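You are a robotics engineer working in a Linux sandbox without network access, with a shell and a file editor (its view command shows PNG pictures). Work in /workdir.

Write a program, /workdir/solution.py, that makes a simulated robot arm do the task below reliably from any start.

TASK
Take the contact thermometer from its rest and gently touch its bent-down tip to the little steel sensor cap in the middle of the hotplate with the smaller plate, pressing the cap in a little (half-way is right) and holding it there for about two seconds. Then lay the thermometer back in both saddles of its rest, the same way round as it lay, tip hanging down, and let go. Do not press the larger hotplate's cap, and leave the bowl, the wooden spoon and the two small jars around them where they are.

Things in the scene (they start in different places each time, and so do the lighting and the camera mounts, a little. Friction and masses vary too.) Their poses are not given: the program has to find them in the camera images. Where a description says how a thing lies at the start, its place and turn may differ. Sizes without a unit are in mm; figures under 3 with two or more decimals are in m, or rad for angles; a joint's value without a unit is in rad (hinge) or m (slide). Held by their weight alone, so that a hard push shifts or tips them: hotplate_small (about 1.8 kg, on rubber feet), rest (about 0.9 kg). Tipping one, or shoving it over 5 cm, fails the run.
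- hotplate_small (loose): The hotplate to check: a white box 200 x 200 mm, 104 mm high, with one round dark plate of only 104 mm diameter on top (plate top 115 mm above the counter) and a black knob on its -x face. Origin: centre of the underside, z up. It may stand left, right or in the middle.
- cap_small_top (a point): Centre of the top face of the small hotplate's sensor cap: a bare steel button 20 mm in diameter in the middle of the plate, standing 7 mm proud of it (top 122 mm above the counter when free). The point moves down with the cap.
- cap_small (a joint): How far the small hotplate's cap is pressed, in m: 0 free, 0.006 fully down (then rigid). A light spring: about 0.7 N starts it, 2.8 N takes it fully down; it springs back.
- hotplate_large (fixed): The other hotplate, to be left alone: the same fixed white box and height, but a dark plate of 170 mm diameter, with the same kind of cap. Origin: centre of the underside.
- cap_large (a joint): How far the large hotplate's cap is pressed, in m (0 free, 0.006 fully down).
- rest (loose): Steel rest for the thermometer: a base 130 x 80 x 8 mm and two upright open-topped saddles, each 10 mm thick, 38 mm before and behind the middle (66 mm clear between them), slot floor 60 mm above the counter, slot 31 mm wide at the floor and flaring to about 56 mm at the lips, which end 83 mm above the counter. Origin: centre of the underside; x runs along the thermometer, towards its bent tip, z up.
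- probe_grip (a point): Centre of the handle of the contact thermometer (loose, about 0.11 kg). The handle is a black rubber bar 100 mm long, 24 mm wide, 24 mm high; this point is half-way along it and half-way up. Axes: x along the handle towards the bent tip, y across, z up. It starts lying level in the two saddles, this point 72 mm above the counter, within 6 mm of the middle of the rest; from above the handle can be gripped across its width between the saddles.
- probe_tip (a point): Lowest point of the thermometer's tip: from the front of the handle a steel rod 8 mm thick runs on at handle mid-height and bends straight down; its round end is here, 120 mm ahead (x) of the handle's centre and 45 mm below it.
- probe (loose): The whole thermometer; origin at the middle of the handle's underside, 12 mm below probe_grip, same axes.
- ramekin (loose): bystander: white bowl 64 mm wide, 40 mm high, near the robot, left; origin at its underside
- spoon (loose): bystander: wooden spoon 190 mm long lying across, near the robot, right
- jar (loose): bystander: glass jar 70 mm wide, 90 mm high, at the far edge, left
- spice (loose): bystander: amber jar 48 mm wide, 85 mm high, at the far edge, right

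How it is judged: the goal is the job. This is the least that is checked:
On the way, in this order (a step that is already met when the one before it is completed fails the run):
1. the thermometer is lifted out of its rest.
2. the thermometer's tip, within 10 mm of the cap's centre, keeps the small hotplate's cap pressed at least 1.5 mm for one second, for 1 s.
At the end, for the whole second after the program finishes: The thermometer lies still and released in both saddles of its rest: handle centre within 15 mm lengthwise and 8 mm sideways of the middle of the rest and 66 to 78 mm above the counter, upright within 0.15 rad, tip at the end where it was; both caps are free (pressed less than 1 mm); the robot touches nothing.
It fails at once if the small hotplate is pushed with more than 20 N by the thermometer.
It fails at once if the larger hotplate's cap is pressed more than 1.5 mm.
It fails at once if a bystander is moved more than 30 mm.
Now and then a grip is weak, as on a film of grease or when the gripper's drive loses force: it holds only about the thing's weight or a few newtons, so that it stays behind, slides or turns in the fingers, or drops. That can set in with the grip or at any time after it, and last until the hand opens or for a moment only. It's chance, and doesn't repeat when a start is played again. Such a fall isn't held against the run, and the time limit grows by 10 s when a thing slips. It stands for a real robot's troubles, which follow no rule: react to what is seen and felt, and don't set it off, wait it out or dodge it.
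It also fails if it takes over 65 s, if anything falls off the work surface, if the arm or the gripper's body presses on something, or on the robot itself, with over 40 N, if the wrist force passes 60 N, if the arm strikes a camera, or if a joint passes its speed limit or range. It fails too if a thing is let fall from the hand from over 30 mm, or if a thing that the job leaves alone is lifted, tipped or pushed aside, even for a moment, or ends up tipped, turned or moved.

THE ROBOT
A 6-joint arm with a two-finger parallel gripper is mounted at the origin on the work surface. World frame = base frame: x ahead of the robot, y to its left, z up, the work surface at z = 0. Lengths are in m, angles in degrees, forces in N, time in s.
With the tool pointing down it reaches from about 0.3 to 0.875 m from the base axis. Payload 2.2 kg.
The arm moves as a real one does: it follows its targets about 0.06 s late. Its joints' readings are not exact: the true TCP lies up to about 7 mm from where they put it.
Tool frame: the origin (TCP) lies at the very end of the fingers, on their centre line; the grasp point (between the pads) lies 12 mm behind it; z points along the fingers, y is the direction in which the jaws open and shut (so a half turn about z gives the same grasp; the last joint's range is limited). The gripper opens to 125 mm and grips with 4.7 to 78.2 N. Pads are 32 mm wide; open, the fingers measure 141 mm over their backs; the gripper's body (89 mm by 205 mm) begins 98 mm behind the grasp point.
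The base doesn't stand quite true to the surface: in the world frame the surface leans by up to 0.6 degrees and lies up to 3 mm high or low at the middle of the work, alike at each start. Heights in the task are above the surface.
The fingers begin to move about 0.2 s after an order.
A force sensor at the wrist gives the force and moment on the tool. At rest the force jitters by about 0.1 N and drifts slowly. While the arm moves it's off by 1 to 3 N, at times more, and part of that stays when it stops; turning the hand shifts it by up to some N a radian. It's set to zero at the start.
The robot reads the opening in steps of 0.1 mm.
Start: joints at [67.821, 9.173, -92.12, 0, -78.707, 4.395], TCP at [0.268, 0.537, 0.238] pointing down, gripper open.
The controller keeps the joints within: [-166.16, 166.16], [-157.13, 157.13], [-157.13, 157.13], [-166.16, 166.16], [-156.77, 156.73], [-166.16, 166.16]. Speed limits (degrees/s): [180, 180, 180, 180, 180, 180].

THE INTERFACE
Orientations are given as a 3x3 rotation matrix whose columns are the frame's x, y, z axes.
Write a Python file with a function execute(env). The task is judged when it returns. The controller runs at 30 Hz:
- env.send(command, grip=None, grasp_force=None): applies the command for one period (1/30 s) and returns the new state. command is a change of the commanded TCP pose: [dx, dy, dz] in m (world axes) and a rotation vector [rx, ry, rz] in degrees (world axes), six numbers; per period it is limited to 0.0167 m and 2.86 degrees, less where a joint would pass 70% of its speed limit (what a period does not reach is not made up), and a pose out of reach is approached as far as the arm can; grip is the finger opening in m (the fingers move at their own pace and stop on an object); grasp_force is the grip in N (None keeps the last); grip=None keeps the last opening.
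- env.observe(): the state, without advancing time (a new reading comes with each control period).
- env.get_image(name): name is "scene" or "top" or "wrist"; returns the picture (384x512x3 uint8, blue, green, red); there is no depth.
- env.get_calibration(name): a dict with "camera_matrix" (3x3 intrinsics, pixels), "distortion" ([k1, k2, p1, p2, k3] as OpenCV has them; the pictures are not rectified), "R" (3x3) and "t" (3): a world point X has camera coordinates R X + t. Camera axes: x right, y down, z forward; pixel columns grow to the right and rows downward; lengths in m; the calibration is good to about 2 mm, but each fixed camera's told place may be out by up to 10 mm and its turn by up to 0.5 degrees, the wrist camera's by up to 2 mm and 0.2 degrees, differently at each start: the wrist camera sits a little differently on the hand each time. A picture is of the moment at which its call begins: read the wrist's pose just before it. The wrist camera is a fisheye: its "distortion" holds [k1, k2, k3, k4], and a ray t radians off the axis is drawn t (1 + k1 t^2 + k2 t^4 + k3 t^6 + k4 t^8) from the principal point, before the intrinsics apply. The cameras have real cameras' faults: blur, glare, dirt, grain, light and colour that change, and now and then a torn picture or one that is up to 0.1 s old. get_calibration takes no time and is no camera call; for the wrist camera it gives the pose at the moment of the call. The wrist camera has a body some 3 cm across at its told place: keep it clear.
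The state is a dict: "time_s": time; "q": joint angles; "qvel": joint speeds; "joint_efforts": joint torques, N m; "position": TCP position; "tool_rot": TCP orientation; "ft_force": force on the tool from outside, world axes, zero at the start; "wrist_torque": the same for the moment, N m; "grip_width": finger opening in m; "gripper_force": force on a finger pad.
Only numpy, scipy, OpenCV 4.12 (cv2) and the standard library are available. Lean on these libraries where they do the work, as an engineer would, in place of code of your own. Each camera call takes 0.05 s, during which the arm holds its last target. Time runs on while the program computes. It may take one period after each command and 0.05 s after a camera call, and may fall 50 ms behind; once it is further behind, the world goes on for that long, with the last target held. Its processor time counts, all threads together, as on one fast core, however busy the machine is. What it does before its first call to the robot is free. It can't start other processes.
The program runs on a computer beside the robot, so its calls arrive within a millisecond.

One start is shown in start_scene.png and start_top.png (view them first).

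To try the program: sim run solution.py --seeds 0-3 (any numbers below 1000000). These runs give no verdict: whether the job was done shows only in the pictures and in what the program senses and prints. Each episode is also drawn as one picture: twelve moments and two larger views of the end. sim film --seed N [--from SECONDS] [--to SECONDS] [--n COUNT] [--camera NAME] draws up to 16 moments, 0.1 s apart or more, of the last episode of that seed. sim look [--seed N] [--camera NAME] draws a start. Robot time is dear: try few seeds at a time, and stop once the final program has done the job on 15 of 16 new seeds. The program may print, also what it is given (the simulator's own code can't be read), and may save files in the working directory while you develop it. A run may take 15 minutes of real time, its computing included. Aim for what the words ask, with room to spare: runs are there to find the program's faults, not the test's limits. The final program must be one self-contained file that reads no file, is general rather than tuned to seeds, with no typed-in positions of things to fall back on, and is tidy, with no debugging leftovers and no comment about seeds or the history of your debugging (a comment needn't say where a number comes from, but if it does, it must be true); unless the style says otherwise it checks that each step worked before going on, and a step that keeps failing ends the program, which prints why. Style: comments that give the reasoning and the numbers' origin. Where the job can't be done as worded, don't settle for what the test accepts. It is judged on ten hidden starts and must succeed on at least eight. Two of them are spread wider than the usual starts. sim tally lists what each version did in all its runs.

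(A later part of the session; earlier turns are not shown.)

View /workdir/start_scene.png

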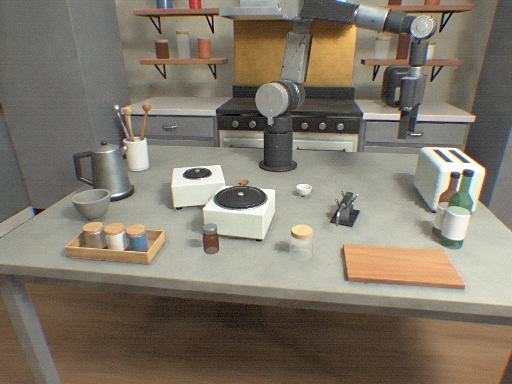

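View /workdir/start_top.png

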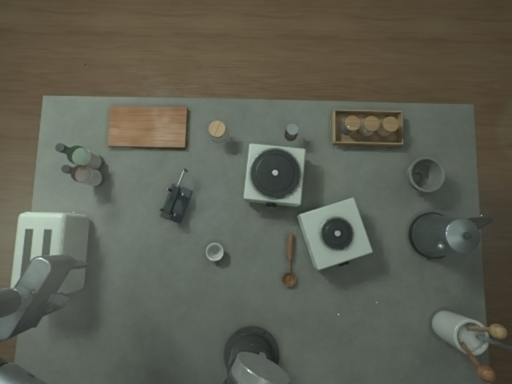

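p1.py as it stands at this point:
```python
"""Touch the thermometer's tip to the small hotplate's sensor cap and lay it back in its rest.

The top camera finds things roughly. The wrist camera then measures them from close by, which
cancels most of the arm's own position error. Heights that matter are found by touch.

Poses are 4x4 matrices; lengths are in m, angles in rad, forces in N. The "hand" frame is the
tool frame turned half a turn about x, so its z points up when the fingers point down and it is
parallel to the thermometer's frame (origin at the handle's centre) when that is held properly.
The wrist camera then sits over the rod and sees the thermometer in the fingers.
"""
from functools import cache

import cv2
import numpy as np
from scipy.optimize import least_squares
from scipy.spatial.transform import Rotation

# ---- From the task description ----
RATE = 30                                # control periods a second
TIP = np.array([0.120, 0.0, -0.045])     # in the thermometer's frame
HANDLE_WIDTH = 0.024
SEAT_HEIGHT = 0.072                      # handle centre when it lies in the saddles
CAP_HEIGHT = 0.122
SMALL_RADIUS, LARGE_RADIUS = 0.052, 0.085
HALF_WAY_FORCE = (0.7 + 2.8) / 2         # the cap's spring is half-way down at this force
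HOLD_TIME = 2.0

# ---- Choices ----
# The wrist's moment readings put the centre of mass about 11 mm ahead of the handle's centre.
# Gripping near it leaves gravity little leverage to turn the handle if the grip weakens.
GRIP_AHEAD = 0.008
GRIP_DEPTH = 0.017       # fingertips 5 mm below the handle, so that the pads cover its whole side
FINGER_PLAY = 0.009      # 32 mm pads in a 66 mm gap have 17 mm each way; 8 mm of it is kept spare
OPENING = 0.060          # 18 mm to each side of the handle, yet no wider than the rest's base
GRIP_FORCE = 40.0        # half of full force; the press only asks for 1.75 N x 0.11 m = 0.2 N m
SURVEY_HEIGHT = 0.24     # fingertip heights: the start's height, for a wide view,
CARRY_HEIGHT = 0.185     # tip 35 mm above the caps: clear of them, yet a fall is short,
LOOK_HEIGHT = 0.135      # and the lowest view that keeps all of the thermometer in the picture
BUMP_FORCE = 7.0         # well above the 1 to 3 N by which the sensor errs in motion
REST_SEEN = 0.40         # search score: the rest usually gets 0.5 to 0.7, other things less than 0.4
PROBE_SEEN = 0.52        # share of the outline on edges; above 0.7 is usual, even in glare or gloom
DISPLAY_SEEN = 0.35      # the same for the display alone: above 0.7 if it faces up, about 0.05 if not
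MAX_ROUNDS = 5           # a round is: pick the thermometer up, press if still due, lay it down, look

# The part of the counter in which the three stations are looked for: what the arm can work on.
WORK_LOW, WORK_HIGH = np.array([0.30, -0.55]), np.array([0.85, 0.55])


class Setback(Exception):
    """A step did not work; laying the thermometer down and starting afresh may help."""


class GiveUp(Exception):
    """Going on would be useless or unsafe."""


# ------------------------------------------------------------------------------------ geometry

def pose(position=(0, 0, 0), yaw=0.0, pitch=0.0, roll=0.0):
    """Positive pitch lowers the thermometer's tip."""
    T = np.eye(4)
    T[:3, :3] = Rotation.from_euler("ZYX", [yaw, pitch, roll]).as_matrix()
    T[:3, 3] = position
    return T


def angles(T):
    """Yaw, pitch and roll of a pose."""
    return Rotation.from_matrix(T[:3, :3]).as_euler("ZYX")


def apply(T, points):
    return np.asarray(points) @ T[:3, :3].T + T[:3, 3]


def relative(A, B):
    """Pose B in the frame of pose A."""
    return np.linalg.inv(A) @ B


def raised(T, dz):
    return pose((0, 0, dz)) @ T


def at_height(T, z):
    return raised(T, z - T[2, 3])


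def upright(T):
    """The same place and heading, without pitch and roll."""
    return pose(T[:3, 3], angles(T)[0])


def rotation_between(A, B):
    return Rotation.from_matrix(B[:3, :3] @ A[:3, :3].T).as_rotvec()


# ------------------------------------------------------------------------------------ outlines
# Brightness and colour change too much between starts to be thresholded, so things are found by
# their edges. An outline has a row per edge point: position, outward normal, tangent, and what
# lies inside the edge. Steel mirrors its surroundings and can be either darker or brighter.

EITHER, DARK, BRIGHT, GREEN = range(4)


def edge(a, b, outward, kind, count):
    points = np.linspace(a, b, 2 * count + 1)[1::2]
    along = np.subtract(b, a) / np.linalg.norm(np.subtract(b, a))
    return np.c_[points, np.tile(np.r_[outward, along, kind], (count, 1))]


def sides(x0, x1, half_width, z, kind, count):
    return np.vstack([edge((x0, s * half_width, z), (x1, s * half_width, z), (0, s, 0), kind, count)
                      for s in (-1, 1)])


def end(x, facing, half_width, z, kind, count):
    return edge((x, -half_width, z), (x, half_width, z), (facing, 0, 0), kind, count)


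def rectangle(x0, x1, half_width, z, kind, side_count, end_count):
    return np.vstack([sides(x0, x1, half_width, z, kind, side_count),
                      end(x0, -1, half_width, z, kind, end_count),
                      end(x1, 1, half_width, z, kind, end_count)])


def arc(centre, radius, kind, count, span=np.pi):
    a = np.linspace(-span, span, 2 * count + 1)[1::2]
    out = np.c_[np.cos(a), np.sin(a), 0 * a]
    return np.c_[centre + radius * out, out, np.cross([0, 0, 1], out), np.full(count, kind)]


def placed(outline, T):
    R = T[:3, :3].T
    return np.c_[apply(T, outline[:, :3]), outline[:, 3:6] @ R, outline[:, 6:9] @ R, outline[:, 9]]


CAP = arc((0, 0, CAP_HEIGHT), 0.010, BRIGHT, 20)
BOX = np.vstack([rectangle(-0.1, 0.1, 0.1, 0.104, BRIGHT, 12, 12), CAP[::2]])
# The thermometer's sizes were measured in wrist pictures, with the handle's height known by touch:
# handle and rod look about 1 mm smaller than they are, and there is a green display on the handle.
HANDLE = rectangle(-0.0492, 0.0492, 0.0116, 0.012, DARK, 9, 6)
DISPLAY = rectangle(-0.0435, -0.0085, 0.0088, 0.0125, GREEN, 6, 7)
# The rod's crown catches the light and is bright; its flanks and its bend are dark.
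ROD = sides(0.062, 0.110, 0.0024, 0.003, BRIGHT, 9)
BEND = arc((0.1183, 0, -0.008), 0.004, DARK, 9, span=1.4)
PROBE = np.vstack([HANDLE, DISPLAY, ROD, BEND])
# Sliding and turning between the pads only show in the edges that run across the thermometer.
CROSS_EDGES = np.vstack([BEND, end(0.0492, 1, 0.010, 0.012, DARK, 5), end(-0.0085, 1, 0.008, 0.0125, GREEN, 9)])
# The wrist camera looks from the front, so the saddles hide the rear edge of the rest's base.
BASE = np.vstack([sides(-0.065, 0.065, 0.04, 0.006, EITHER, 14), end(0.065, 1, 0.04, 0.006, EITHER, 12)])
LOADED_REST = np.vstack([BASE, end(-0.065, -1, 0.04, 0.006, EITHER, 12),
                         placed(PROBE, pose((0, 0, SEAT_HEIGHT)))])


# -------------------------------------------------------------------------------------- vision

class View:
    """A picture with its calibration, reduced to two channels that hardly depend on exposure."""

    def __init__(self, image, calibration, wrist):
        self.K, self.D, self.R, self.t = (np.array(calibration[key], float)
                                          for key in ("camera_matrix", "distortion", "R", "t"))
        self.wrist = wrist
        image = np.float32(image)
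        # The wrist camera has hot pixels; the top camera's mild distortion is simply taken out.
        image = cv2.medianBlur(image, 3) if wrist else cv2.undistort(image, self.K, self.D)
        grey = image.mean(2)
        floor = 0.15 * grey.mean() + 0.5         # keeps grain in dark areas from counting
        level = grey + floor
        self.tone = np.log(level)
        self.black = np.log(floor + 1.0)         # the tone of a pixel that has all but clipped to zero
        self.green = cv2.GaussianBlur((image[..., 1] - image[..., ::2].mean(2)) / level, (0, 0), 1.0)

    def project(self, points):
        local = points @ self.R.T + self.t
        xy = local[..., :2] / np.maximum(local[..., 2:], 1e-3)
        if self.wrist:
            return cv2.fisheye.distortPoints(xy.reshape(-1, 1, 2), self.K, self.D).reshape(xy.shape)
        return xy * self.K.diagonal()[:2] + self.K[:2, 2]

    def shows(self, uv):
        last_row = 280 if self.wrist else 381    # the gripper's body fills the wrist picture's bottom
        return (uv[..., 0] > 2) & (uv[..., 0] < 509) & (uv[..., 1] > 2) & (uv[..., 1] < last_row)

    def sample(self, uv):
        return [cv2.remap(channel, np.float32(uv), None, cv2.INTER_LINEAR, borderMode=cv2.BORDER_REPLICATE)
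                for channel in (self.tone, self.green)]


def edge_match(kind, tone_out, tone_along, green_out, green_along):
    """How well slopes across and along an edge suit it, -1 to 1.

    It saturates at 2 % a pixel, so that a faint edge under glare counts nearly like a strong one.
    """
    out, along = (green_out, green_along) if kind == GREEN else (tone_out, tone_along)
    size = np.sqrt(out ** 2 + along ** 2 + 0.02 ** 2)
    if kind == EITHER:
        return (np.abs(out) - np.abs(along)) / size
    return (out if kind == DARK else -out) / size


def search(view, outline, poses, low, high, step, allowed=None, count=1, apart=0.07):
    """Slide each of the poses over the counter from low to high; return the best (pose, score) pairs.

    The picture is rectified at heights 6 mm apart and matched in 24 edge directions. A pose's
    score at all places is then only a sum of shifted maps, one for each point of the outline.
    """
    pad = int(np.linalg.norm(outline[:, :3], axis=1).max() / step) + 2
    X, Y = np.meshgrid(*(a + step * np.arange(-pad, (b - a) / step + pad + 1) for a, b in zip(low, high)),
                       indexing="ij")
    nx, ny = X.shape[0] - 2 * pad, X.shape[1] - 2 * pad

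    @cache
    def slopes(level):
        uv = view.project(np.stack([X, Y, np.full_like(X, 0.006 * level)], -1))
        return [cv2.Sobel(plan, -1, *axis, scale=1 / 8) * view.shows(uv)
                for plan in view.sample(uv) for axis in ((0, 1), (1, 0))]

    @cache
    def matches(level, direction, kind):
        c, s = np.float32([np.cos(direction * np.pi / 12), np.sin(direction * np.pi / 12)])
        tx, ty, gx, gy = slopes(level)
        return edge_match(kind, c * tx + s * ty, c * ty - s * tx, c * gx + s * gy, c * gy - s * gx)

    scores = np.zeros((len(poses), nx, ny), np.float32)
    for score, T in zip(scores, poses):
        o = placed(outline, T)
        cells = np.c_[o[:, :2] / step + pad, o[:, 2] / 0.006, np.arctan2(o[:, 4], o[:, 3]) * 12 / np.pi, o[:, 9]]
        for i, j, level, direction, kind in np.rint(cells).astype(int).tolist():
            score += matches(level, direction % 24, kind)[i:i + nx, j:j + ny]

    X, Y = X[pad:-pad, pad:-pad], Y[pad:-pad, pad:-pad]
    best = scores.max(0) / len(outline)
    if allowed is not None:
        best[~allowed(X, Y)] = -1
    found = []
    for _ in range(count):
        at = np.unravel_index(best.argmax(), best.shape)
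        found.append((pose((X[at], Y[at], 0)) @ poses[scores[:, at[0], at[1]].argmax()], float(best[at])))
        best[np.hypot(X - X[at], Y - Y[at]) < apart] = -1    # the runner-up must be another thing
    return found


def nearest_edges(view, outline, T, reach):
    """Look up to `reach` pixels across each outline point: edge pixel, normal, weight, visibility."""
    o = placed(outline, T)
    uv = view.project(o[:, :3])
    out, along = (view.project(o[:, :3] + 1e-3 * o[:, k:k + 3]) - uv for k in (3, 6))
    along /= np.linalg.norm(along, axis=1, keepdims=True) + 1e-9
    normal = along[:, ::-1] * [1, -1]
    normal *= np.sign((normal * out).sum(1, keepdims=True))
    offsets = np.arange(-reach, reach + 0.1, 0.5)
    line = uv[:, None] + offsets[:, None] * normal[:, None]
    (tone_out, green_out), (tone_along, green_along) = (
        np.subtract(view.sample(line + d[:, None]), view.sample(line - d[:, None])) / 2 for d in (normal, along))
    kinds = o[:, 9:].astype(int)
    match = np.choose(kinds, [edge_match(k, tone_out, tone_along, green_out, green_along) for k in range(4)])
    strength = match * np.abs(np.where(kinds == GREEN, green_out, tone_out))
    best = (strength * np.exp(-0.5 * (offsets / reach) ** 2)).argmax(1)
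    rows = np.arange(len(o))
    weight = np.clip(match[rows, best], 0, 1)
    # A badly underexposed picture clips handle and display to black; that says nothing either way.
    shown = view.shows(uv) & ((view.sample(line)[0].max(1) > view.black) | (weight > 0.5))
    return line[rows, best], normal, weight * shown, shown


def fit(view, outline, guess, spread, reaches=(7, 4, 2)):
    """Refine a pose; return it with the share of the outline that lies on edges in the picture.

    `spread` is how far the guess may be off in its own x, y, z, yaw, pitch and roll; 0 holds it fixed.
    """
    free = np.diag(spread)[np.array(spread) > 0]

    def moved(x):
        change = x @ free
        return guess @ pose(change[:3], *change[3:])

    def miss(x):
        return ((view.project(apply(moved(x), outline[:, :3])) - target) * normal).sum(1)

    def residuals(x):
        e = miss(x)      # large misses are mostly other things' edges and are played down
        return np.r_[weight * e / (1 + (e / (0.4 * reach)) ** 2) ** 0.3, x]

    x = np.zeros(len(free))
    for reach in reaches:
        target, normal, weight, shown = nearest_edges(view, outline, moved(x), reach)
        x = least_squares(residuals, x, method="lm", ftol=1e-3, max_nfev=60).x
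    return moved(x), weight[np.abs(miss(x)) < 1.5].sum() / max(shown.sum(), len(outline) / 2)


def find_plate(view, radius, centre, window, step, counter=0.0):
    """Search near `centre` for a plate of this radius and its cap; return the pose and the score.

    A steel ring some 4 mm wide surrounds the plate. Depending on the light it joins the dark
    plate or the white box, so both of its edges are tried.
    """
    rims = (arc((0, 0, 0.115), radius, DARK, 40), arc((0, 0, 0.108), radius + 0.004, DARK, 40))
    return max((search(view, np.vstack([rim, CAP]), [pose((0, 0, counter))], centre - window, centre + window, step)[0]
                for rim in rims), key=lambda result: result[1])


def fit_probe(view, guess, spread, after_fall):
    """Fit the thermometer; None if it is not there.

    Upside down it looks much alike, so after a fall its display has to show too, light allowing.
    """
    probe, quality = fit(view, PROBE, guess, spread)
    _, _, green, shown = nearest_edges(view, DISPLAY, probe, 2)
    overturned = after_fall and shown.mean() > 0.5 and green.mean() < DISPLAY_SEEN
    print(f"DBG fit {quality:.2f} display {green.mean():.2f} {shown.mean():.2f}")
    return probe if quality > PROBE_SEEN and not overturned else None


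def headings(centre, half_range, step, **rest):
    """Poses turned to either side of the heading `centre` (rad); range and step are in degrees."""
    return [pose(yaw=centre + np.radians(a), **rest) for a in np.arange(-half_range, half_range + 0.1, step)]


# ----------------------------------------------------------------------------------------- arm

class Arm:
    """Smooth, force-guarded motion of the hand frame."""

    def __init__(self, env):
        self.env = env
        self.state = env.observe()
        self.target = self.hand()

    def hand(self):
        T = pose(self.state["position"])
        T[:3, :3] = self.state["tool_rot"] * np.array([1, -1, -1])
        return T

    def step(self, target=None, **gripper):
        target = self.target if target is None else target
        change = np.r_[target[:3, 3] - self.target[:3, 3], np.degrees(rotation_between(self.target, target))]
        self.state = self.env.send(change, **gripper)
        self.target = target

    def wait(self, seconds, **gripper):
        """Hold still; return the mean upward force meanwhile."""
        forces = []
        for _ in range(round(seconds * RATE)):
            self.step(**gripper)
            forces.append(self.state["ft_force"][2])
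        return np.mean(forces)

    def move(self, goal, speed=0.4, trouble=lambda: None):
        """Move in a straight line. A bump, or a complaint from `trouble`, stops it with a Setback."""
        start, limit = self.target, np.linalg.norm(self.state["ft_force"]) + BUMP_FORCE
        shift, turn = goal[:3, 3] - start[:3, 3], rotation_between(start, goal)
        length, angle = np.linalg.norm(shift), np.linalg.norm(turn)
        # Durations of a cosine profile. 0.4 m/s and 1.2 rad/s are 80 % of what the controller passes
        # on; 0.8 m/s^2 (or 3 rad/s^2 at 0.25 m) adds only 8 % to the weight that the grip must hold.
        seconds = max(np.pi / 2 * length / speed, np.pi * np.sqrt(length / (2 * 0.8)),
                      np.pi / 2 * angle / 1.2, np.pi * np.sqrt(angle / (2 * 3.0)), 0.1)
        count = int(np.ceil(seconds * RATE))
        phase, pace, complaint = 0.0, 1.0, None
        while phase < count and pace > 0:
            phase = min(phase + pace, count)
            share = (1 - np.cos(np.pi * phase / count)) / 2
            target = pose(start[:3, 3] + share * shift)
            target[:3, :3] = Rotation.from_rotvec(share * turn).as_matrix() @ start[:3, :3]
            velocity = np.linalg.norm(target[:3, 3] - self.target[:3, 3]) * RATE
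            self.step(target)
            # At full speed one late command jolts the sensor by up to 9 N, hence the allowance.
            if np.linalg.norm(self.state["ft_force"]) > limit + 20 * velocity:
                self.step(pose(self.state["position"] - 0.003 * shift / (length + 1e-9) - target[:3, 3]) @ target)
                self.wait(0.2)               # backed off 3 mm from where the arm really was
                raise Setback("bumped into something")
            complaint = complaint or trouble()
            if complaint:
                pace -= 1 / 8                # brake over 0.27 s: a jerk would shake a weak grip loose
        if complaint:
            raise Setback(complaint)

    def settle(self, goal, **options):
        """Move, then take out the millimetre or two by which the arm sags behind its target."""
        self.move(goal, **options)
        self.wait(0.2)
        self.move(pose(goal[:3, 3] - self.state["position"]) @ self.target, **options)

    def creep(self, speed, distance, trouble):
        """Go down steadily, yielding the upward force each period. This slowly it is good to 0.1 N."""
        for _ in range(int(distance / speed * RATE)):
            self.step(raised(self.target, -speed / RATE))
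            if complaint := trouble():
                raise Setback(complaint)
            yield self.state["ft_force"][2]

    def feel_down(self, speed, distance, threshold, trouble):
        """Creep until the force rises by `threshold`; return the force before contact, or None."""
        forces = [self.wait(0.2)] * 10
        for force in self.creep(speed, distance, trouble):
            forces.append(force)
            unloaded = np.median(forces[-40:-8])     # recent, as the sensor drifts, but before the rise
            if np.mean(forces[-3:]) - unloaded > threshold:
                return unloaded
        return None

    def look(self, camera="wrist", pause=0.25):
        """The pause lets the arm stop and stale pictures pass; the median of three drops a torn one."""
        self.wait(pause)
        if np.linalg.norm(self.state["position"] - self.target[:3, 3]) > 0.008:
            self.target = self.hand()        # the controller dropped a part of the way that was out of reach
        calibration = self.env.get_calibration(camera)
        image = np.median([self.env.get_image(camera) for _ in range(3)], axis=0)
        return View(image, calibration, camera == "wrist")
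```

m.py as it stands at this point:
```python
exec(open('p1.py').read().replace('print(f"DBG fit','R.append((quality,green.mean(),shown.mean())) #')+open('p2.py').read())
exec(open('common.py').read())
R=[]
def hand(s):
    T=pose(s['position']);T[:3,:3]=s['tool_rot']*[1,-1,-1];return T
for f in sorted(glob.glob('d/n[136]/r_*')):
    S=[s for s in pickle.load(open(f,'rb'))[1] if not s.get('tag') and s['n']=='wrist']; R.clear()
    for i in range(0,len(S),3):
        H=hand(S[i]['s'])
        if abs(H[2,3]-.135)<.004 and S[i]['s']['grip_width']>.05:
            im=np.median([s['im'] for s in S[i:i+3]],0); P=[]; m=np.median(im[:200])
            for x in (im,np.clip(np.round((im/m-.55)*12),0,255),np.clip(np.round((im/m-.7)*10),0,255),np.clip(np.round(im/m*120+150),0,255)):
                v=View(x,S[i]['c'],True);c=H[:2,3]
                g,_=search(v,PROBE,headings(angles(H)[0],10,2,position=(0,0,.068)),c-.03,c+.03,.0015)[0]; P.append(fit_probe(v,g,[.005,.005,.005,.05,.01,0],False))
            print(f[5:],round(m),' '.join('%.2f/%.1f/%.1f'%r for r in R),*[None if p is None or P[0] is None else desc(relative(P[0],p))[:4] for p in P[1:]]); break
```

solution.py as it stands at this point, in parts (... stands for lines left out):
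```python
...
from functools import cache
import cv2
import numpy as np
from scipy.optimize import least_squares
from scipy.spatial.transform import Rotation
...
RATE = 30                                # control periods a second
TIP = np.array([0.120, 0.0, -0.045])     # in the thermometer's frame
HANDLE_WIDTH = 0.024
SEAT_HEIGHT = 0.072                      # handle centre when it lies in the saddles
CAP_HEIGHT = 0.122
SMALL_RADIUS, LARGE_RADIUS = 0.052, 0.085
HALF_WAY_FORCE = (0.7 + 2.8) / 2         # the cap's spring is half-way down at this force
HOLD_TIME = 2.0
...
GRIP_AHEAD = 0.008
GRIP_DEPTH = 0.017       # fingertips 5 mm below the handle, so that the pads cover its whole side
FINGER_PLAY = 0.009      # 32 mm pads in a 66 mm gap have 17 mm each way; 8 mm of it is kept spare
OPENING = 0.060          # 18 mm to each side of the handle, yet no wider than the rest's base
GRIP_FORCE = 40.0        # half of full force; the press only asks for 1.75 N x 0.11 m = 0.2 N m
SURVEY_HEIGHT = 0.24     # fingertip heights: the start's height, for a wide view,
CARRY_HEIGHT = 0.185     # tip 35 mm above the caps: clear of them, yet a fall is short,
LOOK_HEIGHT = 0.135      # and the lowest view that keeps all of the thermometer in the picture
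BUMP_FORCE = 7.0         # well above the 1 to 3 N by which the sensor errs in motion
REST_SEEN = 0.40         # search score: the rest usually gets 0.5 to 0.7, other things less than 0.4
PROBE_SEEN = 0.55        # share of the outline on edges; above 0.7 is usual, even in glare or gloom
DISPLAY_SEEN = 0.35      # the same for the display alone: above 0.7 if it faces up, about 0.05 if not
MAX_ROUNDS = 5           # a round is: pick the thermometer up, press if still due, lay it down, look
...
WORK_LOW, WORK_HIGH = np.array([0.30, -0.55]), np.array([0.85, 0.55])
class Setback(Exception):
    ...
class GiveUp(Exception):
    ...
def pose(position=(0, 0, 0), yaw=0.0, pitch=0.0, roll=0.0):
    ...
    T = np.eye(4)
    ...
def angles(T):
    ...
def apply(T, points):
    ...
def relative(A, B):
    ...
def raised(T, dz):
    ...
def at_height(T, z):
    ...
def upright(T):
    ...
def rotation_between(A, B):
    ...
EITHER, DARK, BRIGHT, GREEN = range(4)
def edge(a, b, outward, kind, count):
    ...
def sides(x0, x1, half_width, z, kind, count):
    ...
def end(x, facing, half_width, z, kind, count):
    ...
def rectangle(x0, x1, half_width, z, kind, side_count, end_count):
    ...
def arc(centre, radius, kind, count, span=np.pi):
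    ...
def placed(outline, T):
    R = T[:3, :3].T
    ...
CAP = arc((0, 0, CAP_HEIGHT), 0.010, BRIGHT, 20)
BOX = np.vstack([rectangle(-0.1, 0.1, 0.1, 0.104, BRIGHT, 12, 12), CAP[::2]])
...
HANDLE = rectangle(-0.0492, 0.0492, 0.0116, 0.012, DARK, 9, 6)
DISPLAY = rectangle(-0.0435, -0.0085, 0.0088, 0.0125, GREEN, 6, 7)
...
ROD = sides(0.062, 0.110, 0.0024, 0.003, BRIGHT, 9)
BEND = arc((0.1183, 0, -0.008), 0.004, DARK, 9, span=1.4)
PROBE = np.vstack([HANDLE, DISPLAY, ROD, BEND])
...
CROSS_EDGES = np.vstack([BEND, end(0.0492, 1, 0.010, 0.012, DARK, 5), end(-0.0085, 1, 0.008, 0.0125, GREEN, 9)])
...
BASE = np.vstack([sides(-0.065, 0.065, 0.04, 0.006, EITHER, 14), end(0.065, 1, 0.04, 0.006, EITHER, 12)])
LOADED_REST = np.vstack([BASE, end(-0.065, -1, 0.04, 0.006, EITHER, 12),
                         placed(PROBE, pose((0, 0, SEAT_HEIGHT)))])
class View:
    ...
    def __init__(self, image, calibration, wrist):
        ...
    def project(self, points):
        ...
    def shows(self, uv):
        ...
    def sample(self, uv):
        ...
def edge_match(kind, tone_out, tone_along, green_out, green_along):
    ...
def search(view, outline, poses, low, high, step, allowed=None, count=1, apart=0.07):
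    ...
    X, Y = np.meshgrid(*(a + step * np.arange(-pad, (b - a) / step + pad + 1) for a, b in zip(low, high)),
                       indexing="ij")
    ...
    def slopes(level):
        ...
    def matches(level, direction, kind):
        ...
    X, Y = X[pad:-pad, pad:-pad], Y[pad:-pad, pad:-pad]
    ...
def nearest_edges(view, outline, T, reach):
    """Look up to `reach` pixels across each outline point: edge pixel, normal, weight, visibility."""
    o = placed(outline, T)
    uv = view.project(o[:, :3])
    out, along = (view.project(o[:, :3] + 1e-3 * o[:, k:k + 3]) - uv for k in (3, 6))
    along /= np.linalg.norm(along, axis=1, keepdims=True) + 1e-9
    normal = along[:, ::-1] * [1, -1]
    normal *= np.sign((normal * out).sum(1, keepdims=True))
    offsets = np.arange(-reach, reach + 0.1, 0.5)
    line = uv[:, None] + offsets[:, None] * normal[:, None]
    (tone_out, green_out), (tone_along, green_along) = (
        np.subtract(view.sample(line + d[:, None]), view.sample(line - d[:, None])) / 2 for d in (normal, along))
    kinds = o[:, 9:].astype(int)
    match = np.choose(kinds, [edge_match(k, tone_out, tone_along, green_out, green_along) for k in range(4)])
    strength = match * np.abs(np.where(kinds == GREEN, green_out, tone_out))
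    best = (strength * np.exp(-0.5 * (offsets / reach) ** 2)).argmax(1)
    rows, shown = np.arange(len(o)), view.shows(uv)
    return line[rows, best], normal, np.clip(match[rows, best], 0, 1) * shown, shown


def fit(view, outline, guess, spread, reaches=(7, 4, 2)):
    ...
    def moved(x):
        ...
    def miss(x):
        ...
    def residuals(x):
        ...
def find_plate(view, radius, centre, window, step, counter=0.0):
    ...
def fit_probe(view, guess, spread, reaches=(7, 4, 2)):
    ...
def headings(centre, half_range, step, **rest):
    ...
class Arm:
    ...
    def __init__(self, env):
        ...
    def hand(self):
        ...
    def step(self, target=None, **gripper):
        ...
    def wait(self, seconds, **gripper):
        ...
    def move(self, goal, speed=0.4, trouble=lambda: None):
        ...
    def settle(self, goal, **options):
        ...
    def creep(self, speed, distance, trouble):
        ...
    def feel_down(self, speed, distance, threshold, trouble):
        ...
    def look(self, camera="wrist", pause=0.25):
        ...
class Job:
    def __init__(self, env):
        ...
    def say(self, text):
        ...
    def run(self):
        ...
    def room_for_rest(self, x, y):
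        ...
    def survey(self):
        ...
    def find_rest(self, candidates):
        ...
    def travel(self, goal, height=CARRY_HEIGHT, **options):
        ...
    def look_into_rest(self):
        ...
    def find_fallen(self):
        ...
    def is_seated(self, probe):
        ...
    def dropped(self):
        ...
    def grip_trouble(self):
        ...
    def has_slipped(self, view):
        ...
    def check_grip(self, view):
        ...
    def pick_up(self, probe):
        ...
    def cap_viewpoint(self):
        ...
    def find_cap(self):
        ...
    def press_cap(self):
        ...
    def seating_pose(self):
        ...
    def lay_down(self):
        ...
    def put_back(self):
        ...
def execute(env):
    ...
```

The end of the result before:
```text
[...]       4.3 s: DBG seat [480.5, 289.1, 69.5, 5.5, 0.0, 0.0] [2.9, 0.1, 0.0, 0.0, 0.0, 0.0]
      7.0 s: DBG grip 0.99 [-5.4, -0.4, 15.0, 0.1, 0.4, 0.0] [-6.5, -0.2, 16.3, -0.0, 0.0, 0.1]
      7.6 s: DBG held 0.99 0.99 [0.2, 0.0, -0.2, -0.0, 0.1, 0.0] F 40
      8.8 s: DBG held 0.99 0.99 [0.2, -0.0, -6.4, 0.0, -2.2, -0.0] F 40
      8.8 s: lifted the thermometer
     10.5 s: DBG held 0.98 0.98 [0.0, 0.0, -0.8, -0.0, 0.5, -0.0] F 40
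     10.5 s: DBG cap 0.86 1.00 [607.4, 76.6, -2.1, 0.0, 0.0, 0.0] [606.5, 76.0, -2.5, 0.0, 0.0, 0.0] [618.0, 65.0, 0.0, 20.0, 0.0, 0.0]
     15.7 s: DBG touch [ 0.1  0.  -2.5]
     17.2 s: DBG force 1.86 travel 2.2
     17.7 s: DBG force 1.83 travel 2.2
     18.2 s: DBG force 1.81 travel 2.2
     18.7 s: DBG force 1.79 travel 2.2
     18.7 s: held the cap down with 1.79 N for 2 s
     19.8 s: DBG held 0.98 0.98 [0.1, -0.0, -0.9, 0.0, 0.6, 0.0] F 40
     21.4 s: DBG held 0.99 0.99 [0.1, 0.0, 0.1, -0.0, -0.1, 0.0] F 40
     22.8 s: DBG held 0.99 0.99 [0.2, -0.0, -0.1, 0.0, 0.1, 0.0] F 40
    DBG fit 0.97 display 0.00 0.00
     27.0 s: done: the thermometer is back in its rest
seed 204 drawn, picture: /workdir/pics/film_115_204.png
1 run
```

```bash
cd /workdir; rm d/r_*; python3 - <<'E'
def rep(a,b):
    global s
    assert s.count(a)==1,a
    s=s.replace(a,b)
s=open('p1.py').read()
rep('''        grey = image.mean(2)
''','''        grey = image.mean(2)
        if wrist:            # the black gripper is always in view: most of its brightness is a veil of glare
            grey = np.maximum(grey - 0.7 * float(np.percentile(grey[::4, ::4], 2)), 0)
''')
rep("return probe if quality > PROBE_SEEN and not overturned else None","return probe if quality > (FALLEN_SEEN if after_fall else PROBE_SEEN) and not overturned else None")
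rep("PROBE_SEEN = 0.52        # share of the outline on edges; above 0.7 is usual, even in glare or gloom","PROBE_SEEN = 0.45        # share of the outline on edges: above 0.7 is usual, an empty rest gets about 0.3\nFALLEN_SEEN = 0.55       # more is asked after a fall, when it could lie anywhere and anyhow")
open('p1.py','w').write(s)
E
python3 m.py | cut -c1-150
cat > m2.py <<'E'
exec(open('p1.py').read().replace('print(f"DBG fit','0 #')+open('p2.py').read())
exec(open('common.py').read())
def hand(s):
    T=pose(s['position']);T[:3,:3]=s['tool_rot']*[1,-1,-1];return T
class FA:
    def hand(s): return s.H
    state={'gripper_force':0}
def mk(S,i,dark):
    im=np.median([s['im'] for s in S[i:i+3]],0)
    if dark: im=np.clip(np.round((im/np.median(im[:200])-.7)*12),0,255)
    return View(im,S[i]['c'],True)
def ref(j,v,H,G):
    T,q=fit(v,PROBE,H@G,[0.001, 0.002, 0.001, 0.01, 0.005, 0]);T,j.held_quality=fit(v,CROSS_EDGES,T,[0.001, 0, 0.002, 0, 0.015, 0],(4,2)); return relative(H,T)
j=Job.__new__(Job); j.arm=FA(); j.say=lambda t:0
for dark in (0,1):
  n=bad=0
  for f in sorted(glob.glob('d/n[13]/r_*')):
    S=[s for s in pickle.load(open(f,'rb'))[1] if not s.get('tag') and s['n']=='wrist']; G=None
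    for i in range(0,len(S),3):
        s=S[i]['s']; H=j.arm.H=hand(s)
        if s['grip_width']>.03: G=None; last=i; continue
        v=mk(S,i,dark)
        if G is None:
            pv=mk(S,last,dark);PH=hand(S[last]['s']);c=PH[:2,3];(T,_),=search(pv,PROBE,headings(angles(PH)[0],10,2,position=(0,0,.068)),c-.03,c+.03,.0015);T,q=fit(pv,PROBE,T,[.005,.005,.005,.05,0.01,0])
            G=ref(j,v,H,pose(relative(H,T)[:3,3]*[1,0,1])); continue
        j.held=G; n+=1
        if j.has_slipped(v): bad+=1; print('false',f,round(s['time_s'],1),round(H[2,3],3),desc(relative(G,j.held)))
  print('dark',dark,'false alarms',bad,'of',n)
  for f in sorted(glob.glob('d/n2/lab_*')):
    S=pickle.load(open(f.replace('lab_','r_'),'rb'))[1]; G=None; o=[]
    for i,Gt in pickle.load(open(f,'rb'))[:10]:
        v=mk(S,i,dark);H=j.arm.H=hand(S[i]['s'])
        if G is None: G=ref(j,v,H,Gt); continue
        j.held=G; o.append('%d/%d'%tuple(desc(relative(G,j.held))[[2,4]]) if j.has_slipped(v) else '-')
    print(o)
print('truth -4/0 -8/0 -17/0 0/3 0/6 -6/6 0/11 -5/17 2/26')
E
python3 m2.py
```

```text
r_-0.01165.pkl 123 0.83/0.9/1.0 0.91/1.0/1.0 0.93/0.1/0.1 0.58/0.7/1.0 [ 0.1 -0.5 -0.6  0.3] [-0.2  1.   3.5 -0.6] [-0.1 -0.3  0.  -0.5]
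r_-0.01618.pkl 153 0.82/0.9/1.0 0.86/1.0/1.0 0.86/0.9/1.0 0.66/0.8/1.0 [0.4 0.1 0.7 0. ] [ 0.7 -0.   1.4  0. ] [-0.   0.1 -1.1  0.1]
r_0.00178.pkl 132 0.88/0.9/1.0 0.94/1.0/1.0 0.76/0.9/1.0 0.66/0.8/1.0 [ 0.3  0.2  1.1 -0.2] [ 0.6  0.1 -2.7 -0.1] [-0.2 -0.1 -0.7 -0.1]
r_0.00251.pkl 63 0.88/1.0/1.0 0.86/0.6/0.7 0.95/0.0/0.0 0.74/0.9/1.0 [-0.4  0.4  2.  -0.1] [-0.3  0.5  3.2 -0.2] [-0.2  0.1 -1.  -0. ]
r_0.00630.pkl 62 0.95/0.9/1.0 0.90/0.0/0.0 0.88/0.0/0.0 0.78/0.9/1.0 [ 0.1  0.8  1.9 -0.4] [ 0.5  1.   3.9 -0.6] [ 0.1  0.   0.2 -0.4]
r_0.00883.pkl 14 0.90/1.0/1.0 0.79/0.1/0.2 0.88/0.1/0.2 0.71/1.0/1.0 [0.4 0.1 3.2 0. ] [0.5 0.1 3.7 0.1] [0.  0.  0.1 0.1]
r_0.01239.pkl 166 0.91/0.9/1.0 0.88/0.9/1.0 0.70/0.5/0.6 0.86/0.9/1.0 [ 0.1  0.1  0.  -0.1] [ 0.6 -0.1  3.4  0.1] [ 0.1 -0.  -0.5  0. ]
r_0.02732.pkl 11 0.95/1.0/1.0 0.68/0.7/0.8 0.94/0.0/0.1 0.70/1.0/1.0 [-0.4  0.1  1.8 -0.1] [-0.1  0.2  3.2 -0.1] [-0.2 -0.1 -0.5 -0. ]
r_-0.00131.pkl 22 0.41/0.4/1.0 0.47/0.5/0.6 0.55/0.5/0.6 0.38/0.3/1.0 None None None
r_-0.01083.pkl 97 0.93/0.9/1.0 0.87/0.1/0.2 0.90/0.1/0.1 0.74/0.9/1.0 [-0.  -0.2  1.5  0.2] [ 0.2 -0.7  2.4  0.5] [-0.1  0.1 -0.6  0.2]
r_-0.01921.pkl 169 0.90/0.9/1.0 0.94/1.0/1.0 0.81/0.9/1.0 0.69/0.8/1.0 [ 0.2 -0.1 -0.2 -0.1] [ 0.1 -0.1 -0.2 -0. ] [-0.2 -0.1 -1.5 -0. ]
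r_-0.02769.pkl 101 0.88/0.9/1.0 0.95/1.0/1.0 0.73/0.9/0.9 0.63/0.9/1.0 [ 0.2 -0.  -1.  -0. ] [-0.4  0.   0.  -0. ] [-0.4  0.1 -2.3  0.2]
r_0.00039.pkl 16 0.79/1.0/1.0 0.87/0.0/0.0 0.87/0.0/0.0 0.56/0.9/1.0 [ 0.3 -0.1  3.4  0.3] [0.6 0.  4.9 0.2] [-0.   0.3  0.2  0.4]
r_0.00976.pkl 18 0.86/0.9/1.0 0.87/0.9/1.0 0.91/0.4/0.4 0.78/0.9/1.0 [ 0.6  0.4  0.6 -0.3] [ 0.6  0.2  3.2 -0.1] [ 0.  -0.1 -0.2  0. ]
r_0.01430.pkl 128 0.90/0.9/1.0 0.82/0.9/1.0 0.86/0.1/0.1 0.67/0.8/1.0 [-0.  -0.2 -0.6  0.2] [-0.1 -1.6  1.9  0.8] [-0.4  0.3 -1.   0.6]
r_0.02016.pkl 36 0.92/1.0/1.0 0.71/0.8/0.9 0.94/0.1/0.1 0.82/0.9/1.0 [ 0.1  1.2  1.1 -0.7] [ 0.3  2.   3.1 -1.1] [ 0.1  0.  -0.2 -0.1]
r_0.02152.pkl 108 0.84/0.8/1.0 0.85/0.9/1.0 0.87/0.9/1.0 0.41/0.5/1.0 [-0.1 -0.2  0.1  0.1] [-0.2 -0.2 -0.6  0.1] None
r_0.02158.pkl 169 0.87/0.9/1.0 0.92/1.0/1.0 0.82/0.9/1.0 0.62/0.9/1.0 [ 0.3 -0.1 -0.5  0.1] [-0.5 -0.1 -0.7 -0. ] [-0.1  0.  -1.2  0.1]
r_0.02421.pkl 130 0.86/0.9/1.0 0.92/1.0/1.0 0.71/0.7/0.7 0.69/0.8/1.0 [-0.2 -0.8 -1.5  0.4] [ 0.  -0.2  1.2  0.1] [-0.3  0.  -1.1  0.1]
r_-0.01285.pkl 14 0.98/0.0/0.0 0.73/0.0/0.0 0.71/0.0/0.0 0.43/0.0/1.0 [ 1.   0.  -6.1 -0. ] [ 1.6  0.8 -6.  -0.5] None
false d/n3/r_0.02158.pkl 18.9 0.187 [-1.   0.  -1.2 -0.   3.1 -0. ]
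dark 0 false alarms 1 of 100
['-', '-8/0', '-17/0', '-', '-3/3', '-7/5', '-1/9', '-10/15', '-2/24']
['-', '-', '-13/0', '-', '-', '-6/1', '-', '-11/14', '-10/22']
['-', '-11/-1', '-18/-1', '-', '-17/-2', '-17/1', '-6/7', '-9/15', '-']
['-', '-7/1', '-15/1', '-', '-16/-1', '-17/0', '-20/3', '-9/15', '0/30']
false d/n1/r_0.02732.pkl 9.3 0.186 [ 2.1 -0.  -2.1  0.   1.5 -0. ]
false d/n1/r_0.02732.pkl 20.2 0.185 [  2.   -0.  -19.6  -0.   -5.9  -0. ]
false d/n3/r_-0.01921.pkl 9.6 0.186 [  1.7  -0.  -13.3  -0.   -4.    0. ]
false d/n3/r_-0.01921.pkl 21.1 0.185 [  1.7   0.  -13.2  -0.   -4.   -0. ]
false d/n3/r_-0.02769.pkl 19.1 0.187 [ 0.7 -0.   4.1  0.  -0.7 -0. ]
false d/n3/r_0.00039.pkl 9.2 0.186 [  0.7  -0.  -16.2   0.   -7.4  -0. ]
false d/n3/r_0.00976.pkl 21.3 0.186 [ -1.5  -0.  -11.7  -0.   11.7   0. ]
dark 1 false alarms 7 of 100
['-', '-16/-1', '-21/-1', '-', '-20/-2', '-17/2', '-19/5', '-3/17', '-6/22']
['-', '-', '-3/10', '-', '-', '-2/3', '0/7', '-5/15', '-3/22']
['-', '-8/0', '-17/0', '-', '-19/-2', '-2/6', '-', '-4/17', '-']
['-', '-5/2', '-7/6', '-16/-1', '-18/0', '-18/2', '1/12', '-1/19', '2/33']
truth -4/0 -8/0 -17/0 0/3 0/6 -6/6 0/11 -5/17 2/26
```

```bash
cd /workdir; python3 - <<'E'
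def rep(a,b):
    global s
    assert s.count(a)==1,a
    s=s.replace(a,b)
s=open('p1.py').read()
a=s.index("    rows = np.arange(len(o))"); b=s.index("def fit(")
s=s[:a]+'''    rows, shown = np.arange(len(o)), view.shows(uv)
    return line[rows, best], normal, np.clip(match[rows, best], 0, 1) * shown, shown


'''+s[b:]
rep('''        self.black = np.log(floor + 1.0)         # the tone of a pixel that has all but clipped to zero
''','''        self.lit = np.float32(grey > 1.0)        # false where an underexposed picture has clipped to black
''')
rep('''    def sample(self, uv):''','''    def share_lit(self, outline, T):
        uv = np.float32(self.project(apply(T, outline[:, :3])))
        return cv2.remap(cv2.dilate(self.lit, np.ones((5, 5))), uv[None], None, cv2.INTER_NEAREST).mean()

    def sample(self, uv):''')
a=s.index("    Upside down it looks much alike"); b=s.index("def headings")
s=s[:a]+'''    Upside down it looks much alike, so after a fall its display has to show too. In a very dark
    picture handle and display are plain black, which counts neither for nor against it.
    """
    probe, quality = fit(view, PROBE, guess, spread)
    quality /= max(view.share_lit(PROBE, probe), 0.5)
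    green = nearest_edges(view, DISPLAY, probe, 2)[2].mean()
    print(f"DBG fit {quality:.2f} display {green:.2f}")
    if after_fall and green < DISPLAY_SEEN and view.share_lit(DISPLAY, probe) > 0.5:
        return None
    return probe if quality > (FALLEN_SEEN if after_fall else PROBE_SEEN) else None


'''+s[b:]
rep("false where an","0 where an")
open('p1.py','w').write(s)
E
sed -i 's/R.append((quality,green.mean(),shown.mean()))/R.append((quality,green,view.share_lit(DISPLAY,probe)))/' m.py; python3 m.py | cut -c1-80; python3 m2.py
```

```text
r_-0.01165.pkl 123 0.83/0.9/1.0 1.61/1.0/0.1 0.94/0.1/0.0 0.58/0.7/1.0 [ 0.1 -0.
r_-0.01618.pkl 153 0.82/0.9/1.0 0.91/1.0/1.0 1.40/0.9/0.0 0.66/0.8/1.0 [0.4 0.1 
r_0.00178.pkl 132 0.88/0.9/1.0 1.30/1.0/0.5 1.15/0.9/0.0 0.66/0.8/1.0 [ 0.3  0.2
r_0.00251.pkl 63 0.88/1.0/1.0 1.35/0.6/0.0 0.96/0.0/0.0 0.74/0.9/1.0 [-0.4  0.4 
r_0.00630.pkl 62 0.95/0.9/1.0 0.90/0.0/0.0 0.88/0.0/0.0 0.78/0.9/1.0 [ 0.1  0.8 
r_0.00883.pkl 14 0.91/1.0/1.0 0.85/0.1/0.1 0.91/0.1/0.1 0.71/1.0/1.0 [ 0.4  0.1 
r_0.01239.pkl 166 0.91/0.9/1.0 1.52/0.9/0.1 0.98/0.5/0.0 0.86/0.9/1.0 [ 0.1  0.1
r_0.02732.pkl 11 0.98/1.0/1.0 1.04/0.8/0.0 0.98/0.0/0.0 0.70/1.0/1.0 [-0.4  0.1 
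r_-0.00131.pkl 22 0.41/0.4/1.0 0.46/0.5/0.6 0.51/0.5/0.7 0.38/0.3/1.0 None None 
r_-0.01083.pkl 97 0.93/0.9/1.0 0.95/0.1/0.0 0.92/0.1/0.0 0.74/0.9/1.0 [-0.  -0.3
r_-0.01921.pkl 169 0.90/0.9/1.0 1.17/1.0/0.6 1.35/0.9/0.0 0.69/0.8/1.0 [ 0.2 -0.
r_-0.02769.pkl 101 0.88/0.9/1.0 1.43/1.0/0.1 1.16/0.9/0.0 0.63/0.9/1.0 [ 0.2  0.
r_0.00039.pkl 16 0.92/1.0/0.7 0.87/0.0/0.0 0.87/0.0/0.0 0.56/0.9/1.0 [ 0.3 -0.1 
r_0.00976.pkl 18 0.86/0.9/1.0 1.16/0.9/0.3 1.15/0.4/0.0 0.78/0.9/1.0 [ 0.6  0.4 
r_0.01430.pkl 128 0.90/0.9/1.0 1.57/0.9/0.0 0.93/0.1/0.0 0.67/0.8/1.0 [-0.  -0.2
r_0.02016.pkl 36 0.92/1.0/1.0 1.08/0.9/0.0 1.01/0.1/0.0 0.82/0.9/1.0 [ 0.1  1.2 
r_0.02152.pkl 108 0.84/0.8/1.0 0.84/0.9/1.0 0.98/0.9/0.8 0.41/0.5/1.0 [-0.1 -0.2
r_0.02158.pkl 169 0.87/0.9/1.0 1.07/1.0/0.7 1.34/0.9/0.0 0.62/0.9/1.0 [ 0.3 -0.1
r_0.02421.pkl 130 0.86/0.9/1.0 1.51/1.0/0.0 1.00/0.7/0.0 0.69/0.8/1.0 [-0.3 -0.8
r_-0.01285.pkl 14 0.95/0.0/0.0 0.73/0.0/0.0 0.71/0.0/0.0 0.43/0.0/1.0 [ 1.1 -0. 
false d/n3/r_0.02158.pkl 18.9 0.187 [-1.   0.  -1.2 -0.   3.1 -0. ]
dark 0 false alarms 1 of 100
['-', '-8/0', '-17/0', '-', '-3/3', '-7/5', '-1/9', '-10/15', '-2/24']
['-', '-', '-13/0', '-', '-', '-6/1', '-', '-11/14', '-10/22']
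['-', '-11/-1', '-18/-1', '-', '-3/3', '-7/4', '-6/7', '-9/15', '-']
['-', '-10/0', '-15/1', '-', '-3/3', '-6/4', '-3/9', '-9/15', '0/30']
false d/n3/r_-0.02769.pkl 19.1 0.187 [-1.4  0.   3.6 -0.  11.7 -0. ]
false d/n3/r_0.02016.pkl 18.7 0.187 [  3.4  -0.  -11.4  -0.   16.9   0. ]
false d/n3/r_0.02158.pkl 18.9 0.187 [-1.6 -0.   2.9 -0.  13.8  0. ]
dark 1 false alarms 3 of 100
['-', '0/3', '0/6', '-', '5/7', '4/9', '-', '-', '-']
['-', '-4/4', '-8/5', '-', '-', '-', '0/7', '-5/14', '-5/20']
['-', '-15/-2', '-17/0', '-', '-19/-2', '-2/6', '-2/10', '-4/17', '-23/11']
['-', '-5/2', '-9/6', '0/3', '1/7', '-4/8', '0/12', '0/19', '-']
truth -4/0 -8/0 -17/0 0/3 0/6 -6/6 0/11 -5/17 2/26
```

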